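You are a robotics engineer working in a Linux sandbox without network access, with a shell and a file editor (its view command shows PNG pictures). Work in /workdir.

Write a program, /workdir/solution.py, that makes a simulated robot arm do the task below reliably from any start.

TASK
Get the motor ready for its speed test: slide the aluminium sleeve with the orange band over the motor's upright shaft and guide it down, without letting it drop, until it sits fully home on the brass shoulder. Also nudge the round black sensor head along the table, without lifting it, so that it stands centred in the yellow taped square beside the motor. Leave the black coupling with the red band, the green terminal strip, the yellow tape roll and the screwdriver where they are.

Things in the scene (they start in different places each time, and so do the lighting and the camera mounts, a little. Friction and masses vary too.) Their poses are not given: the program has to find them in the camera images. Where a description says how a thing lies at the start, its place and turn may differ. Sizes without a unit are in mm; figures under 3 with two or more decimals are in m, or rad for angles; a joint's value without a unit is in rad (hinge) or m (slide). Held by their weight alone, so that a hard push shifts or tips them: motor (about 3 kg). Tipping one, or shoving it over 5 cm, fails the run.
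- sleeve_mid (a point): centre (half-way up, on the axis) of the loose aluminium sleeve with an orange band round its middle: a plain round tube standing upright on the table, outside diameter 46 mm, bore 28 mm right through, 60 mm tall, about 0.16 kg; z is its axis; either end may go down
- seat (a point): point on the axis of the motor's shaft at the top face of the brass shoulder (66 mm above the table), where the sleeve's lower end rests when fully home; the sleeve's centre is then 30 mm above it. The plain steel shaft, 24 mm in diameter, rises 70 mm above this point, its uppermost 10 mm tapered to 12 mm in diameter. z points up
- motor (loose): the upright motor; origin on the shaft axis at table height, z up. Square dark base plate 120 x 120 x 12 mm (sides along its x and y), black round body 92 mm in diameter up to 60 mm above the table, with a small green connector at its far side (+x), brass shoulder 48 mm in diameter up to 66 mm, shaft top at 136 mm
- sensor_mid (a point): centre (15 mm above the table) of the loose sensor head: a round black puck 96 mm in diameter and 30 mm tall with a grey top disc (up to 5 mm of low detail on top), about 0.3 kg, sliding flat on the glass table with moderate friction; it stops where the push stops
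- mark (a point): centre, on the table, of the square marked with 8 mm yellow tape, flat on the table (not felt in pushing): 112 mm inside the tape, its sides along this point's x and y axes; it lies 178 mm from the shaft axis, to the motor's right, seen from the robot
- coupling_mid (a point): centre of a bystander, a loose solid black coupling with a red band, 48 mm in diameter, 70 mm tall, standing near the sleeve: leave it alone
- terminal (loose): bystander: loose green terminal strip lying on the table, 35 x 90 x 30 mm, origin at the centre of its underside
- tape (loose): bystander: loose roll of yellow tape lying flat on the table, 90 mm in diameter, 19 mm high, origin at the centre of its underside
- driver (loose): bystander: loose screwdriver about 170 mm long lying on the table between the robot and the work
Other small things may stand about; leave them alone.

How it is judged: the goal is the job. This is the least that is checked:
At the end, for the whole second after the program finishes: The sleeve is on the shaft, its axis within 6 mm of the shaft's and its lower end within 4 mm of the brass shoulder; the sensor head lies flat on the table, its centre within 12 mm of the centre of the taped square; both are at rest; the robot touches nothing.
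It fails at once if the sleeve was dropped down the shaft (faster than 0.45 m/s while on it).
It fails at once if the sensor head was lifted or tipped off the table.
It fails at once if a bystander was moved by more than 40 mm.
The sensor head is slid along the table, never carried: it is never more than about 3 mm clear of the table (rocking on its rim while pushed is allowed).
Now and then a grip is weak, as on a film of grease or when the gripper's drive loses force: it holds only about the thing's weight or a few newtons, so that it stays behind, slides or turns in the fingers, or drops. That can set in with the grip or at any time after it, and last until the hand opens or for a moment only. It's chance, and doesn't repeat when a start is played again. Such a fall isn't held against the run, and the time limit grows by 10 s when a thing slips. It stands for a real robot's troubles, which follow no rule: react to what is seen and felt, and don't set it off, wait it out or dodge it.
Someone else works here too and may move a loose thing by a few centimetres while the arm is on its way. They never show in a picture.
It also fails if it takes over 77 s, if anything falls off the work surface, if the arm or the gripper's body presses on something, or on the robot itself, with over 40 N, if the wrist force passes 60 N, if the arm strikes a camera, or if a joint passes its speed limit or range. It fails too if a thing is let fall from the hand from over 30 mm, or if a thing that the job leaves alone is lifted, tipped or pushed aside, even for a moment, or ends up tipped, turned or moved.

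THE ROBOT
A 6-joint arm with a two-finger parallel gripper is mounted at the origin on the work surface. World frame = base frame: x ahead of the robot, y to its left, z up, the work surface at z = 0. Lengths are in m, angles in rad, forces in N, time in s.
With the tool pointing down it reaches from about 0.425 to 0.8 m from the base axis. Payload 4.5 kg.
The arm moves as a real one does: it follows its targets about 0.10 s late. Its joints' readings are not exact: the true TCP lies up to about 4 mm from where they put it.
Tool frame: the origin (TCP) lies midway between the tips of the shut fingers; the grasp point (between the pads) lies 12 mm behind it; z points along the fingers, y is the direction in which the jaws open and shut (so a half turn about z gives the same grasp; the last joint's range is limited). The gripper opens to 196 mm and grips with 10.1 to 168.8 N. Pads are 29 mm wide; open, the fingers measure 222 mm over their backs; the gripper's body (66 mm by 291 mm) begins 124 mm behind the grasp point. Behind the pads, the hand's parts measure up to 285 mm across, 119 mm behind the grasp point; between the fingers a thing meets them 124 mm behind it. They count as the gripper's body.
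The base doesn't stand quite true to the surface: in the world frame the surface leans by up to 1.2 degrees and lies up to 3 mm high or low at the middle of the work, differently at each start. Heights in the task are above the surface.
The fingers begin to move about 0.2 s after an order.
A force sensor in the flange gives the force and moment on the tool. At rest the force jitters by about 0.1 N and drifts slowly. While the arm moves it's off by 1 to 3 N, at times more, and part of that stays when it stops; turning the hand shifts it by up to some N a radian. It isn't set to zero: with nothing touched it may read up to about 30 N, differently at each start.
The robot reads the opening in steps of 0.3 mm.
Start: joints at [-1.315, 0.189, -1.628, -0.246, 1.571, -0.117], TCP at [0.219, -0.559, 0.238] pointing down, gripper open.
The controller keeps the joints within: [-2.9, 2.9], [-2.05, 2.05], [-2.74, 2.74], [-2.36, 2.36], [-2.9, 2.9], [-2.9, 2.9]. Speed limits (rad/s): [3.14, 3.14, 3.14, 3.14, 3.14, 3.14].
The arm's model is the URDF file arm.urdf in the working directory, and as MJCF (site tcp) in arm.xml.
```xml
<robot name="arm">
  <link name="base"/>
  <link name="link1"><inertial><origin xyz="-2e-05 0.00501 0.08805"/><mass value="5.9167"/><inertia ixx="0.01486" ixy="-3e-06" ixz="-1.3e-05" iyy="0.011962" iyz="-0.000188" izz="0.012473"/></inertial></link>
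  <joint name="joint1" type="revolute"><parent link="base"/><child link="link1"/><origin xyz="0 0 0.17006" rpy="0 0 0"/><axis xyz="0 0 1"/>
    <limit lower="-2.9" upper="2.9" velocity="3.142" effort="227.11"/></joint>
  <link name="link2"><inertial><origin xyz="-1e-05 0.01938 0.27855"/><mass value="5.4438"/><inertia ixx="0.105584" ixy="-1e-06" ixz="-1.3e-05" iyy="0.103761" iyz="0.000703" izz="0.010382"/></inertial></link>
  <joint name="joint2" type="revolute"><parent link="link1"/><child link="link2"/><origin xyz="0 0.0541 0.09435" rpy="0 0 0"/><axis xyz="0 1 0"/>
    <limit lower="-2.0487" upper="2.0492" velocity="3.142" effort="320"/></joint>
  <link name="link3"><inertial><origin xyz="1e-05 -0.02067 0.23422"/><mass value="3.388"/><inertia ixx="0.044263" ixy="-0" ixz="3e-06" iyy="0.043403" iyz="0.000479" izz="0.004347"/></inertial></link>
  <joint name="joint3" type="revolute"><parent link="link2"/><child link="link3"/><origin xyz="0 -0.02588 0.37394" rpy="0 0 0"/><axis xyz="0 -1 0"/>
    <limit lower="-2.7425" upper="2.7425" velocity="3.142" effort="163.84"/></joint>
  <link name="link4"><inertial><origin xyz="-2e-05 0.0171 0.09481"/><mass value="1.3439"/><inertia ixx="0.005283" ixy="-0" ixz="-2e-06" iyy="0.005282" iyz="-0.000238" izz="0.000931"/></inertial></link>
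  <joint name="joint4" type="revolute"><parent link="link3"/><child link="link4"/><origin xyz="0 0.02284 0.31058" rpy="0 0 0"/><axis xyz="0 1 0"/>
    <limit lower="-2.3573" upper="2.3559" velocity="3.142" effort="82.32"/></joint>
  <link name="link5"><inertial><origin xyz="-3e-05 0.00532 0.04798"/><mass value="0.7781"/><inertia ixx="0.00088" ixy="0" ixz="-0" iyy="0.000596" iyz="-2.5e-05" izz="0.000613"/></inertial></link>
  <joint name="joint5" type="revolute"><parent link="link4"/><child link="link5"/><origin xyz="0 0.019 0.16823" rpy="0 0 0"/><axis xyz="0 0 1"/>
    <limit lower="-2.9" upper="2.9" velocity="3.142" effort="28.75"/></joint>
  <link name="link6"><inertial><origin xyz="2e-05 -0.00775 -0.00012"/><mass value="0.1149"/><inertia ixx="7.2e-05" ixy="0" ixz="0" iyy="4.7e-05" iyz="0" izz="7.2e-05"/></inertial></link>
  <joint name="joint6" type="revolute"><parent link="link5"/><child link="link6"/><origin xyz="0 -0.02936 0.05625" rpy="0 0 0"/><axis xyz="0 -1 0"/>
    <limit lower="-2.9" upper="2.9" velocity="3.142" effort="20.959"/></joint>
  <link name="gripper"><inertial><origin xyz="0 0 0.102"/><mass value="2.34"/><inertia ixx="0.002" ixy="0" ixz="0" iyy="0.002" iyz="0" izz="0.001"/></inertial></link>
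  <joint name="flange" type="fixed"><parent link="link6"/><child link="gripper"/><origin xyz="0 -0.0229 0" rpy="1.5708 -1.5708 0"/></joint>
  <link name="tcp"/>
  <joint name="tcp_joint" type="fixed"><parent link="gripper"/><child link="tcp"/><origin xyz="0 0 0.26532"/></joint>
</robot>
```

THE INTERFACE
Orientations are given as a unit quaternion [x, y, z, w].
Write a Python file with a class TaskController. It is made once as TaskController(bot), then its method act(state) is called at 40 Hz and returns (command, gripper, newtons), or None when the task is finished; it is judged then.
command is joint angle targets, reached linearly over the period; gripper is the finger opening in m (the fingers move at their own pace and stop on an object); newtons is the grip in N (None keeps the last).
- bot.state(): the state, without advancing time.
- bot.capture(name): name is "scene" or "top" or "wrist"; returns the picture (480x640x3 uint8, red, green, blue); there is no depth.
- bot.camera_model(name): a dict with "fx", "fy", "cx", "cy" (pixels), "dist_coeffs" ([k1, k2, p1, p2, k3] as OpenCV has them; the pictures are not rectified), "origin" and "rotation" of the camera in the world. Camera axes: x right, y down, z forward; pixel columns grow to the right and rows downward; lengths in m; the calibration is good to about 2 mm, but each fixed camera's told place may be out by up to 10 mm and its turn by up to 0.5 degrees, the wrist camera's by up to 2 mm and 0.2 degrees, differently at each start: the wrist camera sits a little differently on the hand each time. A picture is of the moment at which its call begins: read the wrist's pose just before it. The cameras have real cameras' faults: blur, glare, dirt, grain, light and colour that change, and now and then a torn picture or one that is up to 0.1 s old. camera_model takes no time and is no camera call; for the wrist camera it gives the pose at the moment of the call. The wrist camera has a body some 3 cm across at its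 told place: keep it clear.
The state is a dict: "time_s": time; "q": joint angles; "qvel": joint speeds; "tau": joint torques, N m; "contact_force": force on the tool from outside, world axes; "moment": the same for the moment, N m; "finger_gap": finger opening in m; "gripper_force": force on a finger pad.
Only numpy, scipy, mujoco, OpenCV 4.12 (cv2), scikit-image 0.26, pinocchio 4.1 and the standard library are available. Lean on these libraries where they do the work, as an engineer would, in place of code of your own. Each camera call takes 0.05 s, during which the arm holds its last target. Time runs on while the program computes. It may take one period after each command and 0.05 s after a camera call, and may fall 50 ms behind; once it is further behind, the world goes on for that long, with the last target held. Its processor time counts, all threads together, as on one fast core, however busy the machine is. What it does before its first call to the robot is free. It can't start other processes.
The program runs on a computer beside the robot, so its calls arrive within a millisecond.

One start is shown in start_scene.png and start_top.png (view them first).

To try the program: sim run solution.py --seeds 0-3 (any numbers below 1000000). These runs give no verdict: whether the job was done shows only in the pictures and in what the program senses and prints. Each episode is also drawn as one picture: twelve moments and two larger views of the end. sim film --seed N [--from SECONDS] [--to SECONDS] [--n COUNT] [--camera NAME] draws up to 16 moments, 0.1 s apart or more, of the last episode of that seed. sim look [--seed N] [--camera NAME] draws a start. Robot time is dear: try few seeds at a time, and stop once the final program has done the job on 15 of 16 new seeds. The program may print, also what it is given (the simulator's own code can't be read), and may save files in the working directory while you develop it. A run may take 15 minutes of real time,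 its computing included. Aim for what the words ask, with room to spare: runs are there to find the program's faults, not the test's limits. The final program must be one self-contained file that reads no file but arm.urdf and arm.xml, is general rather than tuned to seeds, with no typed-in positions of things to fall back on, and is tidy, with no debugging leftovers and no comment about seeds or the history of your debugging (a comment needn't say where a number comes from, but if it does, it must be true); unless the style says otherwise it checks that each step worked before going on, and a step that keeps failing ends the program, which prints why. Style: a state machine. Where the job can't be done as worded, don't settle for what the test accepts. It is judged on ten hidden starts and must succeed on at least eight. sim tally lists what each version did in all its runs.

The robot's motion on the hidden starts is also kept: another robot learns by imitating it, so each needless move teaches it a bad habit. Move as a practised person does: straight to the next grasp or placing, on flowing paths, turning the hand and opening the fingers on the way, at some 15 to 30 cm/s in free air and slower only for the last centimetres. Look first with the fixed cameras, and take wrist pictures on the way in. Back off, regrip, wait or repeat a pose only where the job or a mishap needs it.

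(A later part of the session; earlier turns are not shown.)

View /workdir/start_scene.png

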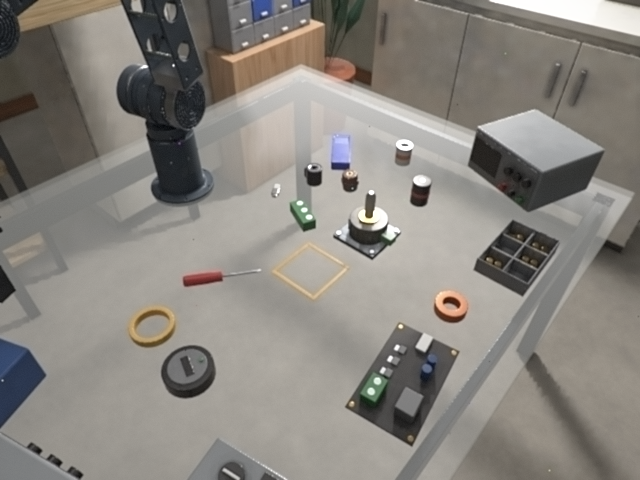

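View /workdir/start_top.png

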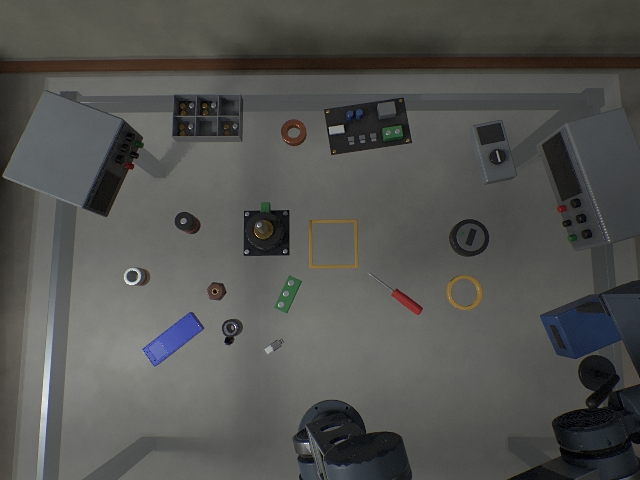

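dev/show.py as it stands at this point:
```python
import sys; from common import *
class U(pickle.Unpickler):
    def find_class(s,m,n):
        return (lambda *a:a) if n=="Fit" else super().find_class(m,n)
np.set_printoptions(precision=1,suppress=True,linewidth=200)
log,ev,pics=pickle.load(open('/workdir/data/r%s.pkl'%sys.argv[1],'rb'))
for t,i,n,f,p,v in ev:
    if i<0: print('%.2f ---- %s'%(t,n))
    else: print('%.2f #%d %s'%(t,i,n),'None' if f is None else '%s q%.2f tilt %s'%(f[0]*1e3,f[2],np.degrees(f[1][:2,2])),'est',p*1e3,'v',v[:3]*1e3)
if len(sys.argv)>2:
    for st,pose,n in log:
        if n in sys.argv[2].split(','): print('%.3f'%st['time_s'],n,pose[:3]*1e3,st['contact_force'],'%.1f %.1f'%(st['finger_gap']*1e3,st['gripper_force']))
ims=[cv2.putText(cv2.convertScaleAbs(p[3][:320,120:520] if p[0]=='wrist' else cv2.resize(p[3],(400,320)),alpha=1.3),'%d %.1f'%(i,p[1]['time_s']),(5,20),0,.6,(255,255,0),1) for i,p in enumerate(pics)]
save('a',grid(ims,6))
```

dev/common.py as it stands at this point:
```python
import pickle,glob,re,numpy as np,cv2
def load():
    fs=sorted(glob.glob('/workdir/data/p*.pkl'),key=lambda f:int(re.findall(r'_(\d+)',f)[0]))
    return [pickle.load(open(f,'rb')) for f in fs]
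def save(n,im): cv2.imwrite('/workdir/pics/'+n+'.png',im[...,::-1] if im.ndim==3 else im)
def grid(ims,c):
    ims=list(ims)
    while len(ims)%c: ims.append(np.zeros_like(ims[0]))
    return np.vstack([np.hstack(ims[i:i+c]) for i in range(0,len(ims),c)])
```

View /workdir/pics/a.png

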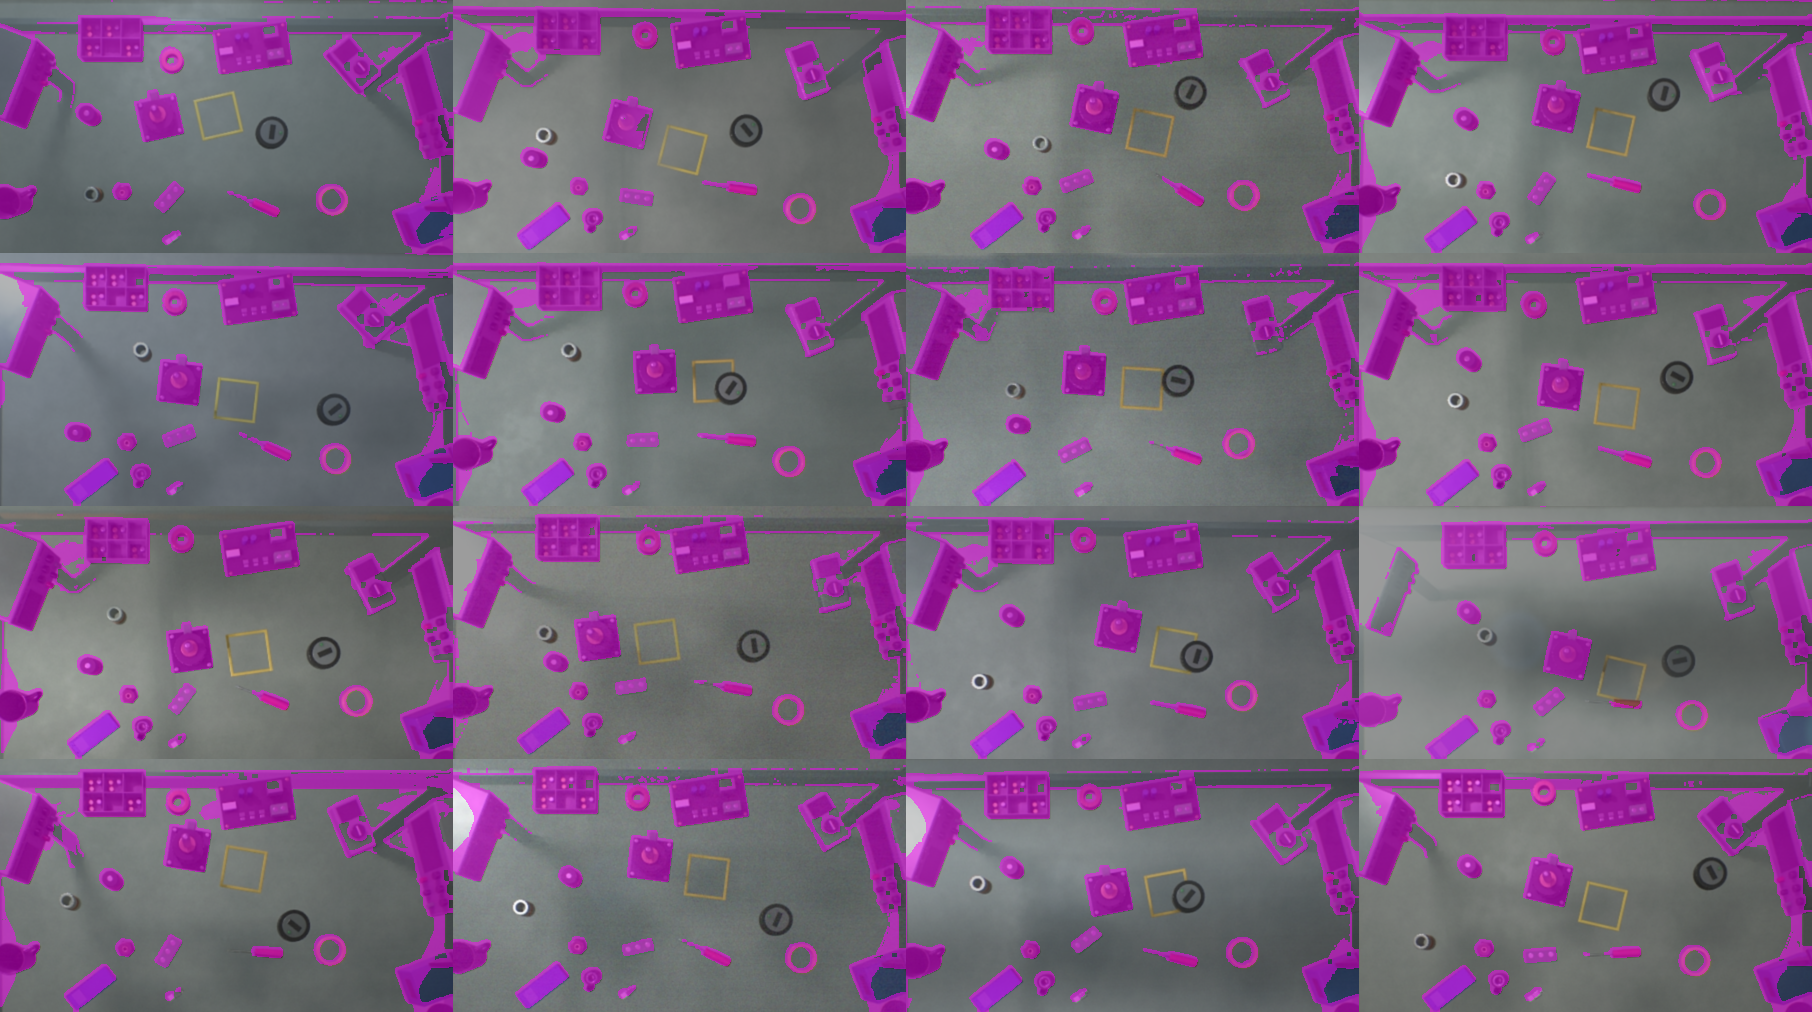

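```bash
cd /workdir/dev; python show.py 333729 slide_on,grip_sleeve,release
```

View /workdir/pics/a.png

View /workdir/pics/film_19_1.png

```text
0.00 ---- reach_puck
1.93 #2 puck [ 532.  -141.5   -8.2] q0.76 tilt [ 0. -0.] est [ 530.  -137.8   -4.5] v [167.9 208.2 -82.7]
1.93 #2 mark [576.   16.4   2.1] q0.73 tilt [-0. -0.] est [583.5  21.6   1.2] v [167.9 208.2 -82.7]
2.28 #3 puck [ 535.9 -158.5   -3.8] q0.80 tilt [ 0. -0.] est [ 532.  -144.7   -4.2] v [105.6 127.5 -58. ]
2.28 #3 mark [589.2   3.3   0.5] q0.83 tilt [-0.  0.] est [584.8  17.3   0.9] v [105.6 127.5 -58. ]
2.53 #4 puck [ 536.7 -159.4   -1.3] q0.91 tilt [0. 0.] est [ 534.6 -152.8   -3.7] v [  59.3   48.5 -129.7]
2.53 #4 mark [591.4   3.1  -6.2] q0.96 tilt [0. 0.] est [588.1  10.3  -0.5] v [  59.3   48.5 -129.7]
2.78 #5 puck [ 537.1 -159.5   -1.4] q1.00 tilt [0. 0.] est [ 536.6 -158.2   -3.2] v [ 18.9  -6.  -66.7]
2.78 #5 mark [592.3   1.9  -5.6] q1.00 tilt [0. 0.] est [591.8   2.9  -1.5] v [ 18.9  -6.  -66.7]
3.33 ---- push_puck
3.36 #6 puck [ 537.3 -159.2   -1.7] q0.97 tilt [0. 0.] est [ 537.1 -159.    -2.8] v [ 13.6  39.4 -29.3]
3.36 #6 mark [592.7   2.   -5.4] q0.89 tilt [0. 0.] est [592.5   2.2  -2.5] v [ 13.6  39.4 -29.3]
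3.88 #7 puck [ 544.9 -133.7   -1.7] q0.99 tilt [0. 0.] est [ 544.9 -133.6   -1.2] v [ 36.1 103.9  -1.3]
3.88 #7 mark [592.8   2.4  -4. ] q0.96 tilt [ 0. -0.] est [592.5   2.2  -3.3] v [ 36.1 103.9  -1.3]
4.41 #8 puck [563.9 -79.   -2.4] q0.98 tilt [0. 0.] est [563.9 -79.   -1.9] v [ 36.4 103.8  -2.1]
4.41 #8 mark [592.6   2.6  -2.7] q1.00 tilt [0. 0.] est [592.5   2.3  -3.1] v [ 36.4 103.8  -2.1]
4.86 #9 puck [580.4 -32.2  -2.5] q0.98 tilt [0. 0.] est [580.4 -32.2  -2.5] v [23.3 65.6 -1. ]
4.86 #9 mark [592.6   2.5  -2.3] q1.00 tilt [0. 0.] est [592.5   2.3  -2.9] v [23.3 65.6 -1. ]
5.13 #10 puck [587.1 -13.1  -2.7] q0.97 tilt [0. 0.] est [587.1 -13.1  -2.8] v [18.3 51.9 -0.2]
5.13 #10 mark [592.5   2.2  -2.3] q1.00 tilt [0. 0.] est [592.5   2.3  -2.7] v [18.3 51.9 -0.2]
5.41 #11 puck [591.4  -0.7  -2.6] q0.95 tilt [0. 0.] est [591.4  -0.7  -2.8] v [ 4.3 12.4  0.2]
5.41 #11 mark [592.5   2.1  -2.2] q1.00 tilt [ 0. -0.] est [592.5   2.2  -2.6] v [ 4.3 12.4  0.2]
5.58 ---- leave_puck
5.73 #12 puck [592.2   1.9  -2.8] q1.00 tilt [0. 0.] est [592.2   1.9  -2.7] v [-26.1 -76.1  89.5]
5.73 #12 mark [592.4   2.   -2.5] q1.00 tilt [ 0. -0.] est [592.5   2.2  -2.6] v [-26.1 -76.1  89.5]
5.96 #13 puck [592.1   1.6  -2.8] q0.99 tilt [0. 0.] est [592.1   1.6  -2.7] v [  3.6  10.5 266. ]
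5.96 #13 mark [592.4   1.9  -2.5] q1.00 tilt [ 0. -0.] est [592.5   2.1  -2.6] v [  3.6  10.5 266. ]
5.96 ---- reach_sleeve
7.53 #14 sleeve [350.4 379.   -8.9] q0.80 tilt [0. 0.] est [346.2 388.8  -7.6] v [-125.6  250.1    8. ]
7.86 #15 sleeve [351.7 377.   -8.2] q0.89 tilt [ 0. -0.] est [348.1 384.8  -7.9] v [-77.1 152.5  -6.8]
8.11 #16 sleeve [352.2 375.7  -8.4] q0.77 tilt [ 0. -0.] est [350.  380.6  -7.9] v [ -32.7   63.9 -128.1]
8.36 #17 sleeve [352.2 375.8  -8.1] q0.69 tilt [-0. -0.] est [351.9 376.5  -8. ] v [ -2.3   3.7 -56.3]
9.31 ---- grip_sleeve
9.51 ---- carry_sleeve
9.53 #18 held [-3.9 -1.4 31.4] q0.64 tilt [ 1.2 -0. ] est [-3.9 -1.4 31.4] v [ 0. -0. 45.]
9.81 #19 held None est [-3.9 -1.4 31.4] v [ -0.    0.  273.4]
10.08 #20 held [-5.2 -1.3 40.4] q0.58 tilt [-0.1 -0. ] est [-5.2 -1.3 40.4] v [ 87.8 -67.1 202.4]
10.36 #21 held [-5.4 -1.3 42.3] q0.59 tilt [-0.4 -0. ] est [-5.4 -1.3 42.3] v [ 215.6 -161.7   70.5]
10.63 #22 held [-5.4 -0.8 43.9] q0.67 tilt [-1.4  0. ] est [-5.4 -0.8 43.9] v [ 217.1 -161.8   71.2]
10.91 #23 held [-5.1 -1.  41.5] q0.58 tilt [-0.7  0. ] est [-5.1 -1.  41.5] v [ 217.1 -159.8   75.9]
11.18 #24 held [-6.4 -1.7 46.6] q0.60 tilt [-0.5  0. ] est [-6.4 -1.7 46.6] v [ 90.6 -73.1 -15.2]
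11.18 #24 motor [585.  178.7  -6.2] q0.89 tilt [ 0.1 -0. ] est [581.7 188.1  -5.3] v [ 90.6 -73.1 -15.2]
11.38 ---- line_up
11.41 #25 held [-5.4 -1.1 47. ] q0.71 tilt [-2.4  0. ] est [-5.4 -1.1 47. ] v [ 48.9 -53.6 -37.5]
11.41 #25 motor [583.9 178.8  -6.4] q0.87 tilt [0. 0.] est [582.9 183.   -5.8] v [ 48.9 -53.6 -37.5]
11.66 #26 held [-4.6 -1.1 42.2] q0.76 tilt [-1.9  0. ] est [-4.6 -1.1 42.2] v [ 13.  -21.3 -45. ]
11.66 #26 motor [583.6 178.9  -5.7] q0.81 tilt [0. 0.] est [583.3 180.8  -5.8] v [ 13.  -21.3 -45. ]
11.91 #27 held [-5.8 -1.3 48.7] q0.72 tilt [-2.3  0. ] est [-5.8 -1.3 48.7] v [  0.9  -8.2 -45. ]
11.91 #27 motor [583.8 177.   -9.3] q0.76 tilt [ 0. -0.] est [583.6 178.3  -6.3] v [  0.9  -8.2 -45. ]
12.16 #28 held [-5.9 -1.3 49.8] q0.75 tilt [-2.6  0. ] est [-5.9 -1.3 49.8] v [ 1.8 -1.8  0.5]
12.16 #28 motor [583.8 179.1  -5.6] q0.79 tilt [ 0.1 -0. ] est [583.7 178.7  -6.1] v [ 1.8 -1.8  0.5]
12.16 ---- slide_on
14.41 ---- release
15.48 ---- end
9.308 grip_sleeve [351.9 376.5  14.5] [-1.1  1.7 -2.5] 73.9 0.0
9.333 grip_sleeve [351.9 376.5  14.5] [-1.1  1.5 -2.1] 73.9 0.0
9.358 grip_sleeve [351.9 376.5  14.5] [-1.2  1.1 -2.3] 72.3 0.0
9.383 grip_sleeve [351.9 376.5  14.4] [-1.5  1.1 -2.3] 69.2 0.0
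9.408 grip_sleeve [351.9 376.5  14.4] [-1.1  1.4 -2.1] 65.0 0.0
9.433 grip_sleeve [351.9 376.5  14.4] [-0.9  1.2 -2.3] 60.3 0.0
9.458 grip_sleeve [351.9 376.5  14.4] [-1.   1.  -2.6] 55.3 0.0
9.483 grip_sleeve [351.9 376.5  14.4] [-1.   1.3 -2. ] 50.0 0.0
12.158 slide_on [587.5 185.2 181.7] [-0.9  1.2 -4.2] 44.8 44.9
12.233 slide_on [587.5 185.2 180.8] [-1.3  1.6 -3.4] 44.8 44.9
12.258 slide_on [587.5 185.2 179.8] [-0.8  1.7 -1.8] 44.8 44.9
12.283 slide_on [587.5 185.2 178.9] [-1.2  1.5 -3.3] 44.8 44.9
12.308 slide_on [587.5 185.2 177.9] [-1.   1.5 -2.6] 44.8 44.9
12.333 slide_on [587.5 185.2 176.9] [-0.7  0.8 -2.5] 44.8 44.9
12.358 slide_on [587.5 185.2 175.9] [-0.9  1.3 -2.8] 44.8 44.9
12.383 slide_on [587.5 185.2 174.9] [-0.9  1.  -3.4] 44.8 44.9
12.408 slide_on [587.5 185.2 173.9] [-1.3  1.1 -2.7] 44.8 44.9
12.433 slide_on [587.5 185.2 172.9] [-1.4  0.6 -2.7] 44.8 44.9
12.458 slide_on [587.5 185.2 171.9] [-1.2  1.3 -3. ] 44.8 44.9
12.483 slide_on [587.5 185.2 170.9] [-1.5  1.4 -3.2] 44.8 44.9
12.508 slide_on [587.5 185.2 169.9] [-1.3  1.5 -2.6] 44.8 44.9
12.533 slide_on [587.5 185.2 168.9] [-1.2  1.2 -3.3] 44.8 44.9
12.558 slide_on [587.5 185.2 167.9] [-0.7  1.1 -3.3] 44.8 44.9
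12.583 slide_on [587.5 185.2 166.9] [-0.9  1.8 -3.7] 44.8 44.9
12.608 slide_on [587.5 185.2 165.9] [-1.1  1.6 -3.2] 44.8 44.9
12.633 slide_on [587.5 185.2 164.9] [-1.3  1.4 -2.7] 44.8 44.9
12.658 slide_on [587.5 185.2 163.9] [-1.5  1.3 -3. ] 44.8 44.9
12.683 slide_on [587.5 185.2 162.9] [-1.1  1.1 -3.1] 44.8 44.9
12.708 slide_on [587.5 185.2 161.5] [-1.1  0.9 -2.8] 44.8 44.9
12.733 slide_on [587.5 185.2 159.9] [-1.3  0.9 -2.8] 44.8 44.9
12.758 slide_on [587.5 185.2 158.2] [-1.8  1.3 -2.7] 44.8 44.9
12.783 slide_on [587.5 185.2 156.5] [-1.6  1.2 -3. ] 44.8 44.9
12.808 slide_on [587.5 185.2 154.7] [-1.1  1.5 -3. ] 44.8 44.9
12.833 slide_on [587.5 185.2 153. ] [-0.4  0.9 -2.9] 44.8 44.9
12.858 slide_on [587.5 185.3 151.2] [-1.2  1.4 -3. ] 44.8 44.9
12.883 slide_on [587.4 185.3 149.5] [-0.7  1.1 -3.2] 44.8 44.9
12.908 slide_on [587.4 185.3 147.7] [-0.5  1.  -3.6] 44.8 44.9
12.933 slide_on [587.4 185.3 146. ] [-0.7  1.6 -3.1] 44.8 44.9
12.958 slide_on [587.4 185.3 144.2] [-0.6  1.4 -3. ] 44.8 44.9
12.983 slide_on [587.4 185.3 142.5] [-0.5  0.3 -3.5] 44.8 44.9
13.008 slide_on [587.4 185.3 140.7] [-1.3  0.2 -2.9] 44.8 44.9
13.033 slide_on [587.4 185.3 139. ] [-1.1  1.2 -3. ] 44.8 44.9
13.058 slide_on [587.4 185.3 137.2] [-1.3  1.4 -3.6] 44.8 44.9
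13.083 slide_on [587.4 185.3 135.5] [-1.2  1.8 -3.6] 44.8 44.9
13.108 slide_on [587.4 185.3 133.7] [-1.2  1.6 -3. ] 44.8 44.9
13.133 slide_on [587.4 185.3 132.1] [-1.9 -2.   0.9] 44.8 44.9
13.158 slide_on [587.4 185.2 130.8] [-3.3 -4.6  2.2] 44.8 44.9
13.183 slide_on [587.4 185.1 130. ] [-4.6 -6.   5. ] 44.8 44.9
13.208 slide_on [587.3 185.  129.4] [-3.2 -7.3  2.5] 44.8 45.0
13.233 slide_on [587.3 184.9 128.4] [-1.3 -3.  -2.4] 44.8 45.0
13.258 slide_on [587.2 184.8 127. ] [-1.2 -2.2 -3.7] 44.8 45.0
13.283 slide_on [587.2 184.7 125.5] [-1.  -2.6 -3.1] 44.8 45.0
13.308 slide_on [587.2 184.7 124.1] [-1.3 -3.4 -2.5] 44.8 45.0
13.333 slide_on [587.2 184.6 122.7] [-1.3 -4.1 -1.7] 44.8 45.0
13.358 slide_on [587.2 184.5 121.5] [-1.6 -4.9 -1.1] 44.8 45.0
13.383 slide_on [587.2 184.4 120.4] [-2.2 -4.7 -1.2] 44.8 45.0
13.408 slide_on [587.2 184.3 119.4] [-2.5 -5.4 -1.7] 44.8 45.0
13.433 slide_on [587.1 184.2 118.5] [-2.2 -4.4 -1.7] 44.8 45.0
13.458 slide_on [587.1 184.1 117.8] [-1.7 -4.2 -1.9] 44.8 45.0
13.483 slide_on [587.1 184.  117.1] [-2.  -4.4 -2.3] 44.8 45.0
13.508 slide_on [587.1 183.9 116.5] [-1.9 -3.9 -1.8] 44.8 45.0
13.533 slide_on [587.1 183.8 116. ] [-1.7 -4.  -2.4] 44.8 45.0
13.558 slide_on [587.  183.7 115.5] [-1.6 -3.9 -2.3] 44.8 45.0
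13.583 slide_on [587.  183.6 115. ] [-2.3 -4.  -2.6] 44.8 45.0
13.608 slide_on [587.  183.5 114.5] [-1.5 -3.7 -2.6] 44.8 45.0
13.633 slide_on [587.  183.4 114. ] [-1.8 -4.  -2.7] 44.8 45.0
13.658 slide_on [587.  183.3 113.5] [-1.5 -3.8 -2.1] 44.8 45.0
13.683 slide_on [587.  183.2 113. ] [-1.6 -3.9 -2.3] 44.8 45.0
13.708 slide_on [587.  183.2 112.5] [-1.9 -3.6 -2.3] 44.8 45.0
13.733 slide_on [586.9 183.1 112. ] [-1.9 -3.3 -2.2] 44.8 45.0
13.758 slide_on [586.9 183.  111.5] [-1.7 -3.4 -2.1] 44.8 45.0
13.783 slide_on [586.9 182.9 111. ] [-1.8 -3.8 -2.5] 44.8 45.0
13.808 slide_on [586.9 182.9 110.5] [-1.4 -4.  -2.4] 44.8 45.0
13.833 slide_on [586.9 182.8 110. ] [-1.4 -3.8 -2.5] 44.8 45.0
13.858 slide_on [586.9 182.7 109.5] [-1.7 -3.1 -2.7] 44.8 45.0
13.883 slide_on [586.9 182.6 109. ] [-1.7 -3.8 -2.3] 44.8 45.0
13.908 slide_on [586.8 182.5 108.5] [-1.8 -3.9 -2.4] 44.8 45.0
13.933 slide_on [586.8 182.5 108. ] [-1.9 -3.5 -2.4] 44.8 45.0
13.958 slide_on [586.8 182.4 107.5] [-2.1 -3.3 -2.2] 44.8 45.0
13.983 slide_on [586.8 182.3 107. ] [-1.7 -3.4 -1.7] 44.8 45.0
14.008 slide_on [586.8 182.2 106.5] [-1.4 -3.8 -2.2] 44.8 45.0
14.033 slide_on [586.8 182.2 106. ] [-1.6 -3.5 -2.2] 44.8 45.0
14.058 slide_on [586.8 182.1 105.5] [-1.4 -3.6 -2.2] 44.8 45.0
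14.083 slide_on [586.8 182.  105. ] [-1.4 -3.6 -1.7] 44.8 45.0
14.108 slide_on [586.7 181.9 104.5] [-1.4 -3.9 -1.8] 44.8 45.0
14.133 slide_on [586.7 181.9 104. ] [-1.7 -3.6 -2.2] 44.8 45.0
14.158 slide_on [586.7 181.8 103.5] [-1.5 -3.4 -1.6] 44.8 45.0
14.183 slide_on [586.7 181.7 103. ] [-0.6 -3.8 -1.6] 44.8 45.0
14.208 slide_on [586.7 181.6 102.6] [-1.2 -3.3 -1.9] 44.8 45.0
14.233 slide_on [586.7 181.6 102.1] [-1.3 -3.3 -1.9] 44.8 45.0
14.258 slide_on [586.7 181.5 101.6] [-1.5 -3.7 -1.9] 44.8 45.0
14.283 slide_on [586.7 181.4 101.1] [-1.9 -3.  -2.1] 44.8 45.0
14.308 slide_on [586.7 181.3 100.6] [-1.5 -3.1 -2.2] 44.8 45.0
14.333 slide_on [586.7 181.3 100.1] [-1.6 -3.5 -2.2] 44.8 45.0
14.358 slide_on [586.7 181.2  99.6] [-2.  -2.9 -2.2] 44.8 45.0
14.383 slide_on [586.6 181.2  99.1] [-1.9 -2.9 -2.4] 44.8 45.0
14.408 release [586.7 181.6 100.9] [-1.7 -2.3 -2.5] 44.8 45.0
14.433 release [586.7 181.6 100.9] [-1.3 -2.3 -3.2] 44.8 45.0
14.458 release [586.7 181.6 100.9] [-1.1 -2.1 -4.9] 44.8 45.0
14.483 release [586.7 181.6 100.9] [-2.1 -2.1 -4.5] 44.8 45.0
14.508 release [586.7 181.6 100.9] [-1.2 -1.9 -3.4] 44.8 45.0
14.533 release [586.7 181.6 100.9] [-0.8 -2.1 -3.1] 44.8 45.0
14.558 release [586.7 181.6 100.9] [-0.7 -1.5 -3.2] 44.8 45.0
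14.583 release [586.7 181.6 100.9] [-1.2 -1.5 -3.4] 44.8 45.0
14.608 release [586.7 181.6 100.9] [-1.  -1.4 -3.3] 44.8 45.0
14.633 release [586.7 181.6 100.9] [-1.1  1.1 -2.9] 46.4 0.0
14.658 release [586.7 181.6 100.9] [-1.2  1.6 -2.5] 49.5 0.0
14.683 release [586.7 181.6 100.9] [-1.2  1.6 -2.1] 53.7 0.0
14.708 release [586.7 181.6 101.5] [-0.9  1.3 -2.2] 58.4 0.0
14.733 release [586.7 181.6 102.6] [-1.2  1.5 -2.1] 63.4 0.0
14.758 release [586.7 181.6 104.3] [-0.8  1.6 -2.7] 67.9 0.0
14.783 release [586.7 181.6 106.6] [-0.8  0.9 -3.1] 70.2 0.0
14.808 release [586.7 181.6 109.4] [-0.8  1.1 -4.2] 71.8 0.0
14.833 release [586.7 181.6 112.8] [-0.9  1.5 -4.3] 72.8 0.0
14.858 release [586.7 181.6 116.3] [-1.1  1.3 -4.6] 73.4 0.0
14.883 release [586.7 181.6 119.8] [-0.9  1.2 -4.6] 73.6 0.0
14.908 release [586.7 181.6 123.2] [-1.6  1.1 -4.3] 73.6 0.0
14.933 release [586.7 181.6 126.4] [-1.5  0.9 -4.2] 73.9 0.0
14.958 release [586.7 181.6 129.4] [-1.2  0.4 -3.9] 73.9 0.0
14.983 release [586.7 181.6 132.2] [-0.7  0.7 -2.7] 73.9 0.0
15.008 release [586.7 181.6 134.8] [-1.1  0.3 -2.3] 73.9 0.0
15.033 release [586.7 181.6 137.3] [-0.9  0.8 -2.3] 73.9 0.0
15.058 release [586.7 181.6 139.5] [-0.6  1.5 -2.2] 73.9 0.0
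15.083 release [586.7 181.6 141.5] [-0.9  0.6 -1.8] 73.9 0.0
15.108 release [586.7 181.6 143.4] [-1.1  0.1 -1.7] 73.9 0.0
15.133 release [586.7 181.6 145. ] [-1.   1.  -1.9] 73.9 0.0
15.158 release [586.7 181.6 146.5] [-1.1  1.4 -2.4] 73.9 0.0
15.183 release [586.7 181.6 147.9] [-1.   1.2 -2.6] 73.9 0.0
15.208 release [586.7 181.6 149. ] [-1.4  0.8 -2.8] 73.9 0.0
15.233 release [586.7 181.6 150.1] [-1.4  1.4 -2.5] 73.9 0.0
15.258 release [586.7 181.6 150.9] [-0.8  1.5 -2.9] 73.9 0.0
15.283 release [586.7 181.6 151.7] [-1.4  1.4 -2.6] 73.9 0.0
15.308 release [586.7 181.6 152.3] [-1.2  1.4 -2.8] 73.9 0.0
15.333 release [586.7 181.6 152.9] [-1.   0.8 -2.7] 73.9 0.0
15.358 release [586.7 181.6 153.3] [-0.7  0.8 -2.2] 73.9 0.0
15.383 release [586.7 181.6 153.5] [-0.5  0.7 -2.2] 73.9 0.0
15.408 release [586.7 181.6 153.6] [-0.8  1.1 -2.4] 73.9 0.0
15.433 release [586.7 181.6 153.7] [-0.9  1.  -1.8] 73.9 0.0
15.458 release [586.7 181.6 153.7] [-0.9  0.8 -2.2] 73.9 0.0
```

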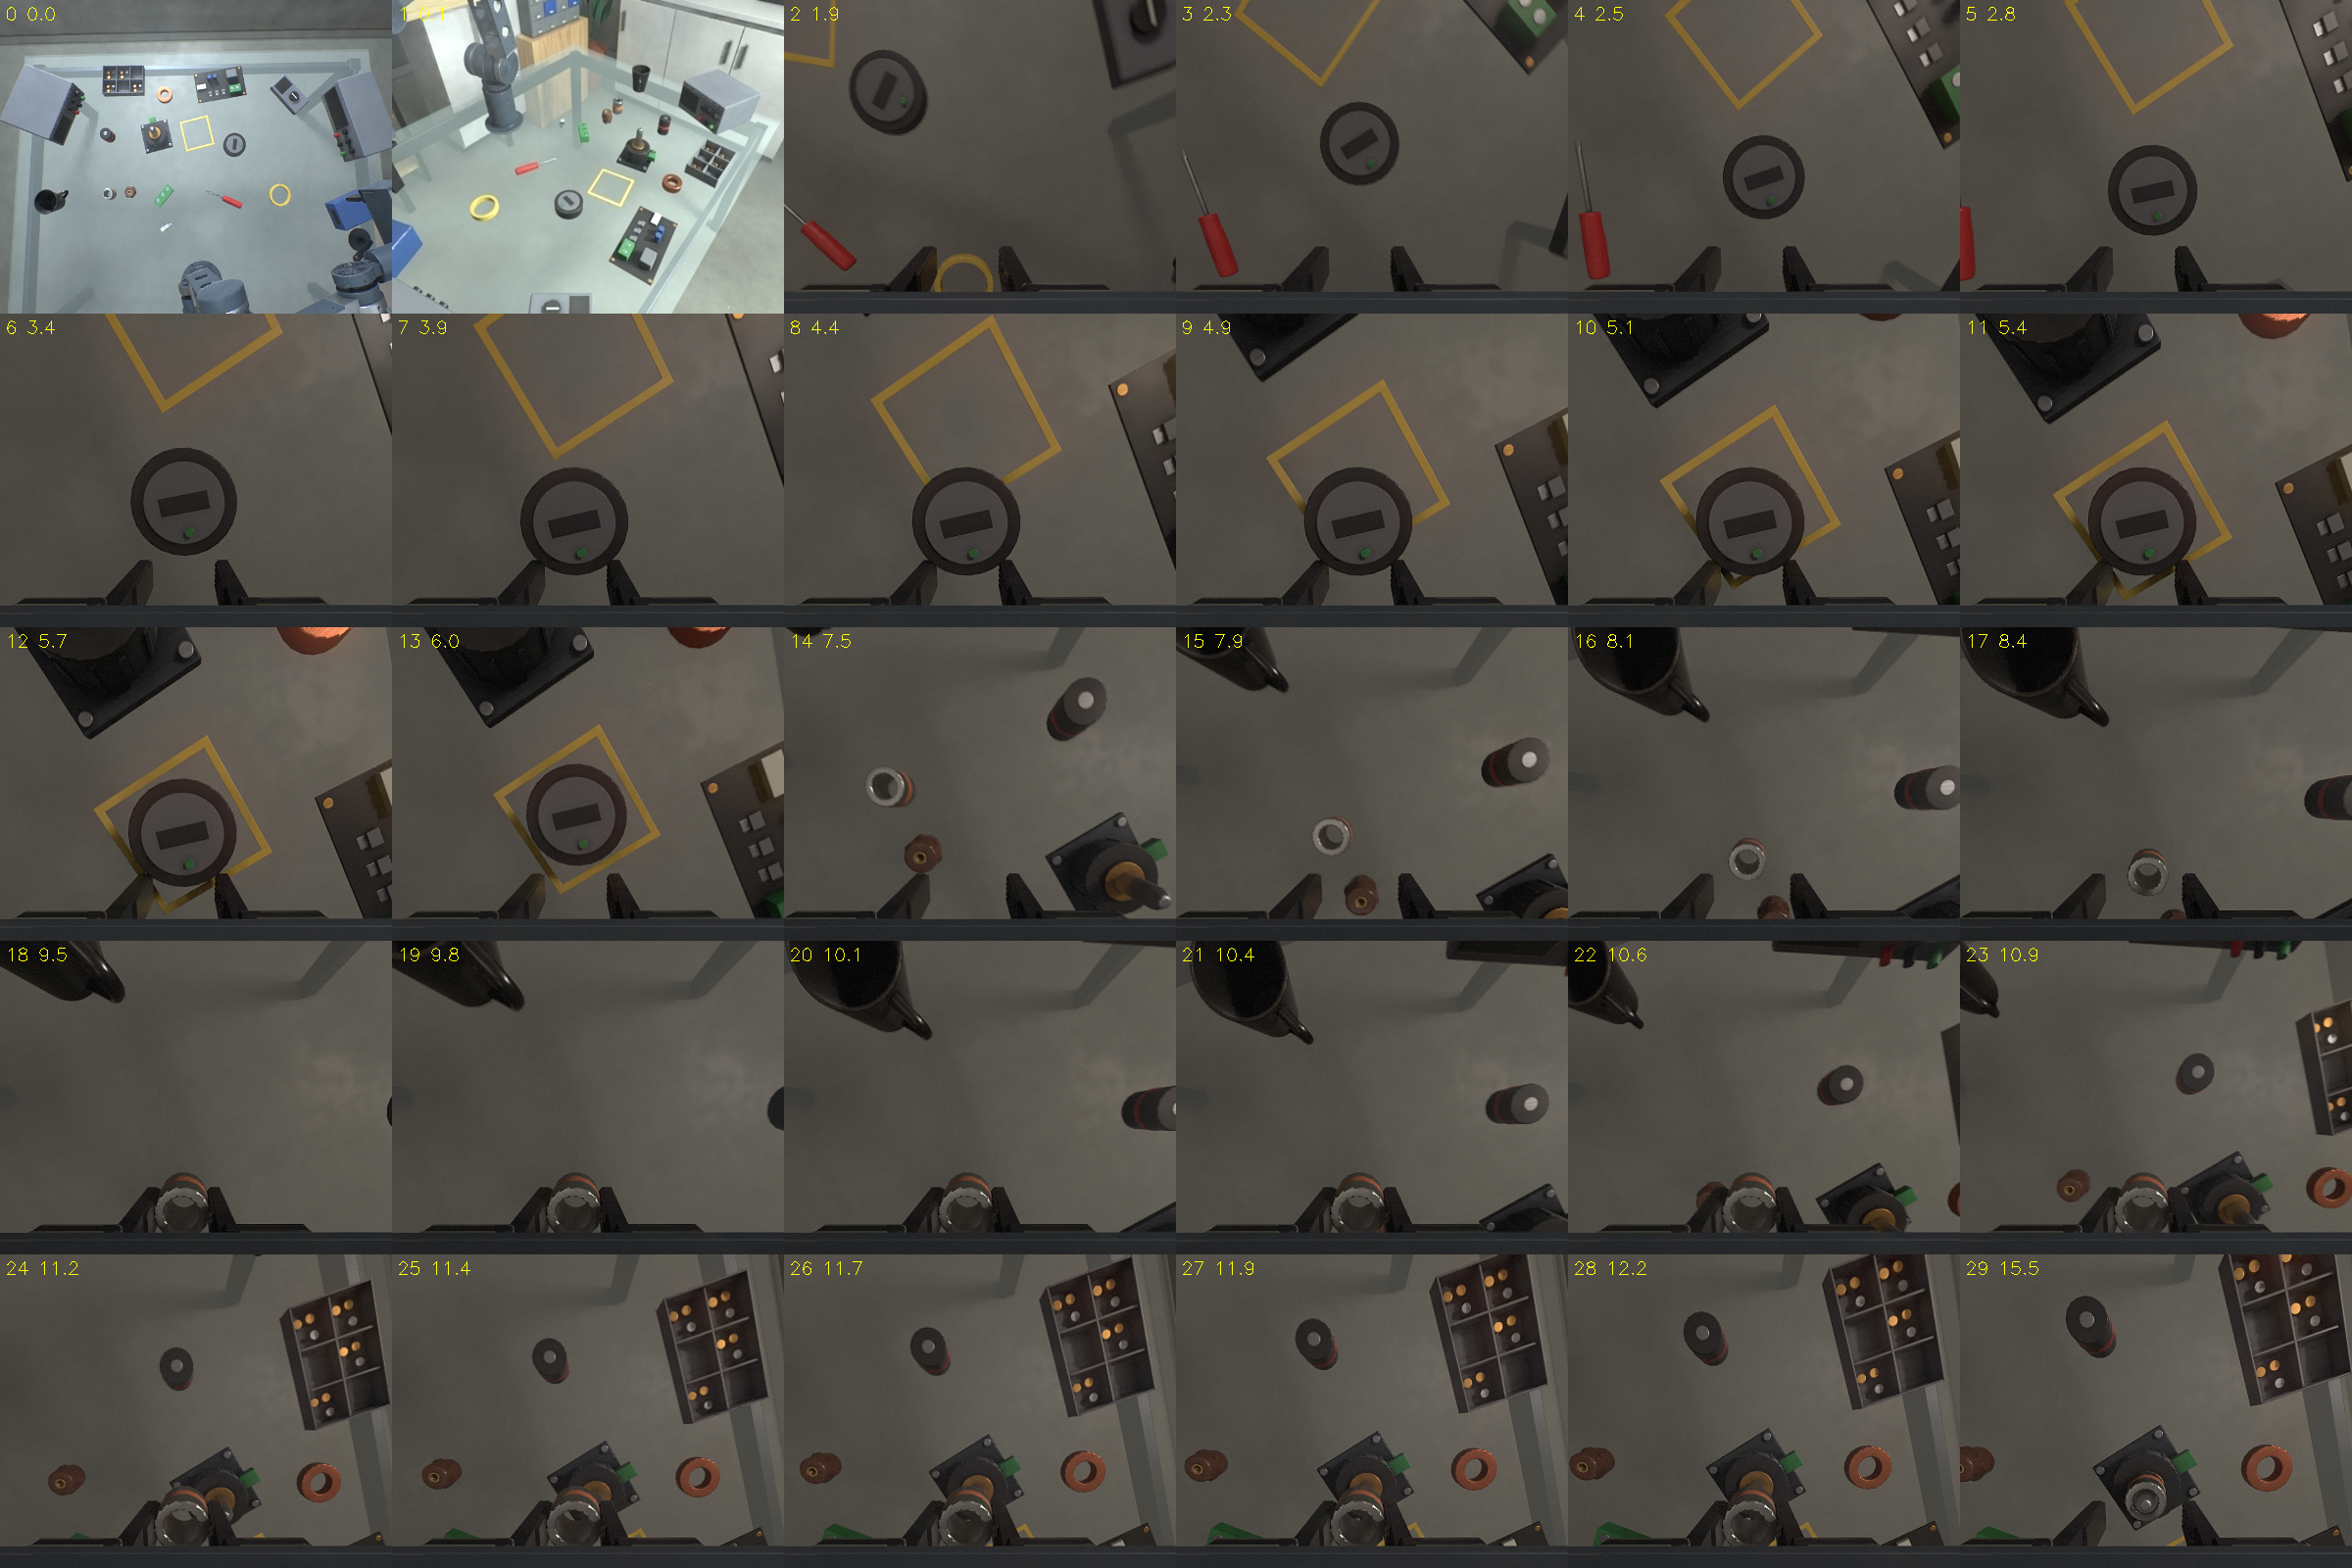

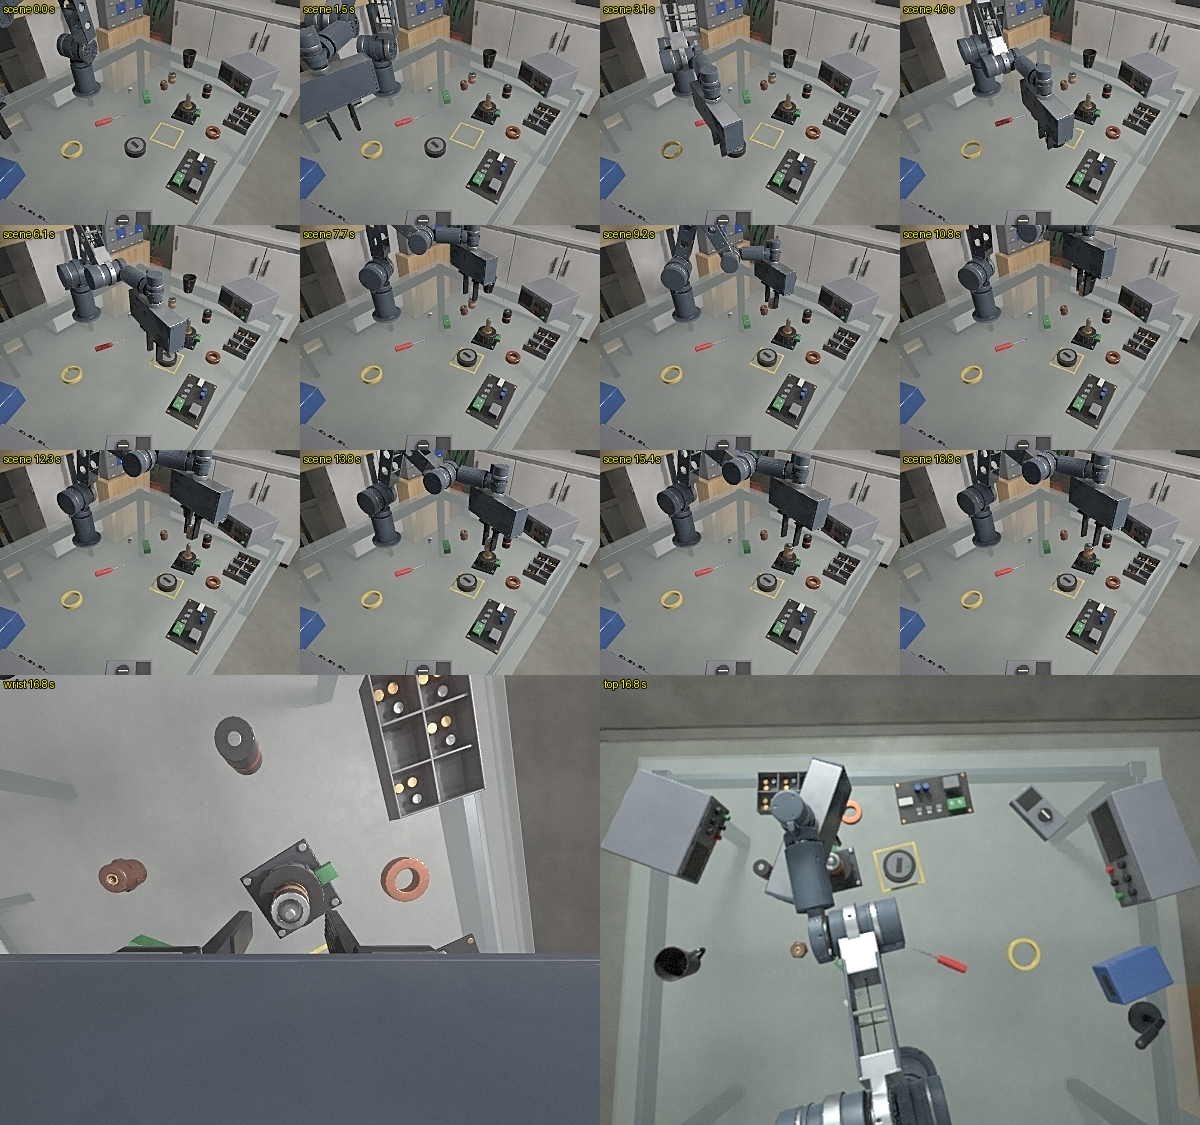

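```bash
cd /workdir/dev; python show.py 336379 | grep -E "held|motor|sleeve"; python - <<'E'
from common import *
o=[]
for k in ('333729','336379'):
    log,ev,pics=pickle.load(open('../data/r%s.pkl'%k,'rb'))
    h=[e[1] for e in ev if e[2]=='held']
    for i in (h[0],h[3],h[-1],-1): o.append(cv2.resize(cv2.convertScaleAbs(pics[i][3][205:305,256:356],alpha=1.6),(480,480),interpolation=cv2.INTER_CUBIC))
save('a',grid(o,4))
E
```

View /workdir/pics/a.png

```text
6.11 ---- reach_sleeve
6.63 #14 motor [548.8 145.1   1.9] q0.78 tilt [ 0.1 -0. ] est [552.  149.8   1.1] v [ 13.5 265.9  86.6]
7.16 #15 motor [549.7 143.8   3.1] q0.89 tilt [-0.  0.] est [551.5 148.5   2.6] v [ 13.2 279.4  12.3]
7.56 #16 sleeve [513.3 387.8  -1.5] q0.95 tilt [0. 0.] est [515.8 391.9  -1. ] v [ 12.9 274.8 -52.2]
7.91 #17 sleeve [513.1 386.2   1.3] q0.89 tilt [-0.  0.] est [514.8 389.9   0.1] v [  6.5 169.4 -34.1]
8.13 #18 sleeve [513.9 385.6   0.5] q0.90 tilt [0. 0.] est [514.4 388.1   0.1] v [   1.2   86.7 -128.2]
8.38 #19 sleeve [513.6 385.4   0.9] q0.78 tilt [ 0. -0.] est [513.8 386.1   0.2] v [ -0.6  18.1 -67.4]
9.28 ---- grip_sleeve
9.48 ---- carry_sleeve
9.51 #20 held None est [-0.1 -0.2 22.6] v [-0. -0. 45.]
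9.78 #21 held None est [-0.1 -0.2 22.6] v [  0.    0.  273.4]
10.06 #22 held None est [-0.1 -0.2 22.6] v [  17.4 -109.6  203.1]
10.33 #23 held None est [-0.1 -0.2 22.6] v [  42.8 -269.2   51.5]
10.61 #24 held None est [-0.1 -0.2 22.6] v [  43.3 -272.6   46.7]
10.88 #25 held None est [-0.1 -0.2 22.6] v [  24.3 -153.1   -9.2]
10.88 #25 motor None est [551.5 148.5   2.6] v [  24.3 -153.1   -9.2]
11.13 #26 held [-0.5  1.3 20.6] q0.72 tilt [-0.2  0. ] est [-0.5  1.3 20.6] v [ 11.1 -69.9 -36.9]
11.13 #26 motor [550.5 144.3   0.7] q0.90 tilt [-0.  0.] est [550.9 146.    1.7] v [ 11.1 -69.9 -36.9]
11.38 #27 held [-1.   1.1 23.2] q0.70 tilt [-0.3  0. ] est [-1.   1.1 23.2] v [ -1.5 -23.4 -45. ]
11.38 #27 motor [550.4 144.6   1.1] q1.00 tilt [0. 0.] est [550.6 145.    1.5] v [ -1.5 -23.4 -45. ]
11.63 #28 held [-1.6  0.9 26.3] q0.71 tilt [-0.6  0. ] est [-1.6  0.9 26.3] v [ -0.9  -2.2 -32.7]
11.63 #28 motor [550.4 144.7   1.4] q1.00 tilt [0. 0.] est [550.5 144.8   1.5] v [ -0.9  -2.2 -32.7]
```

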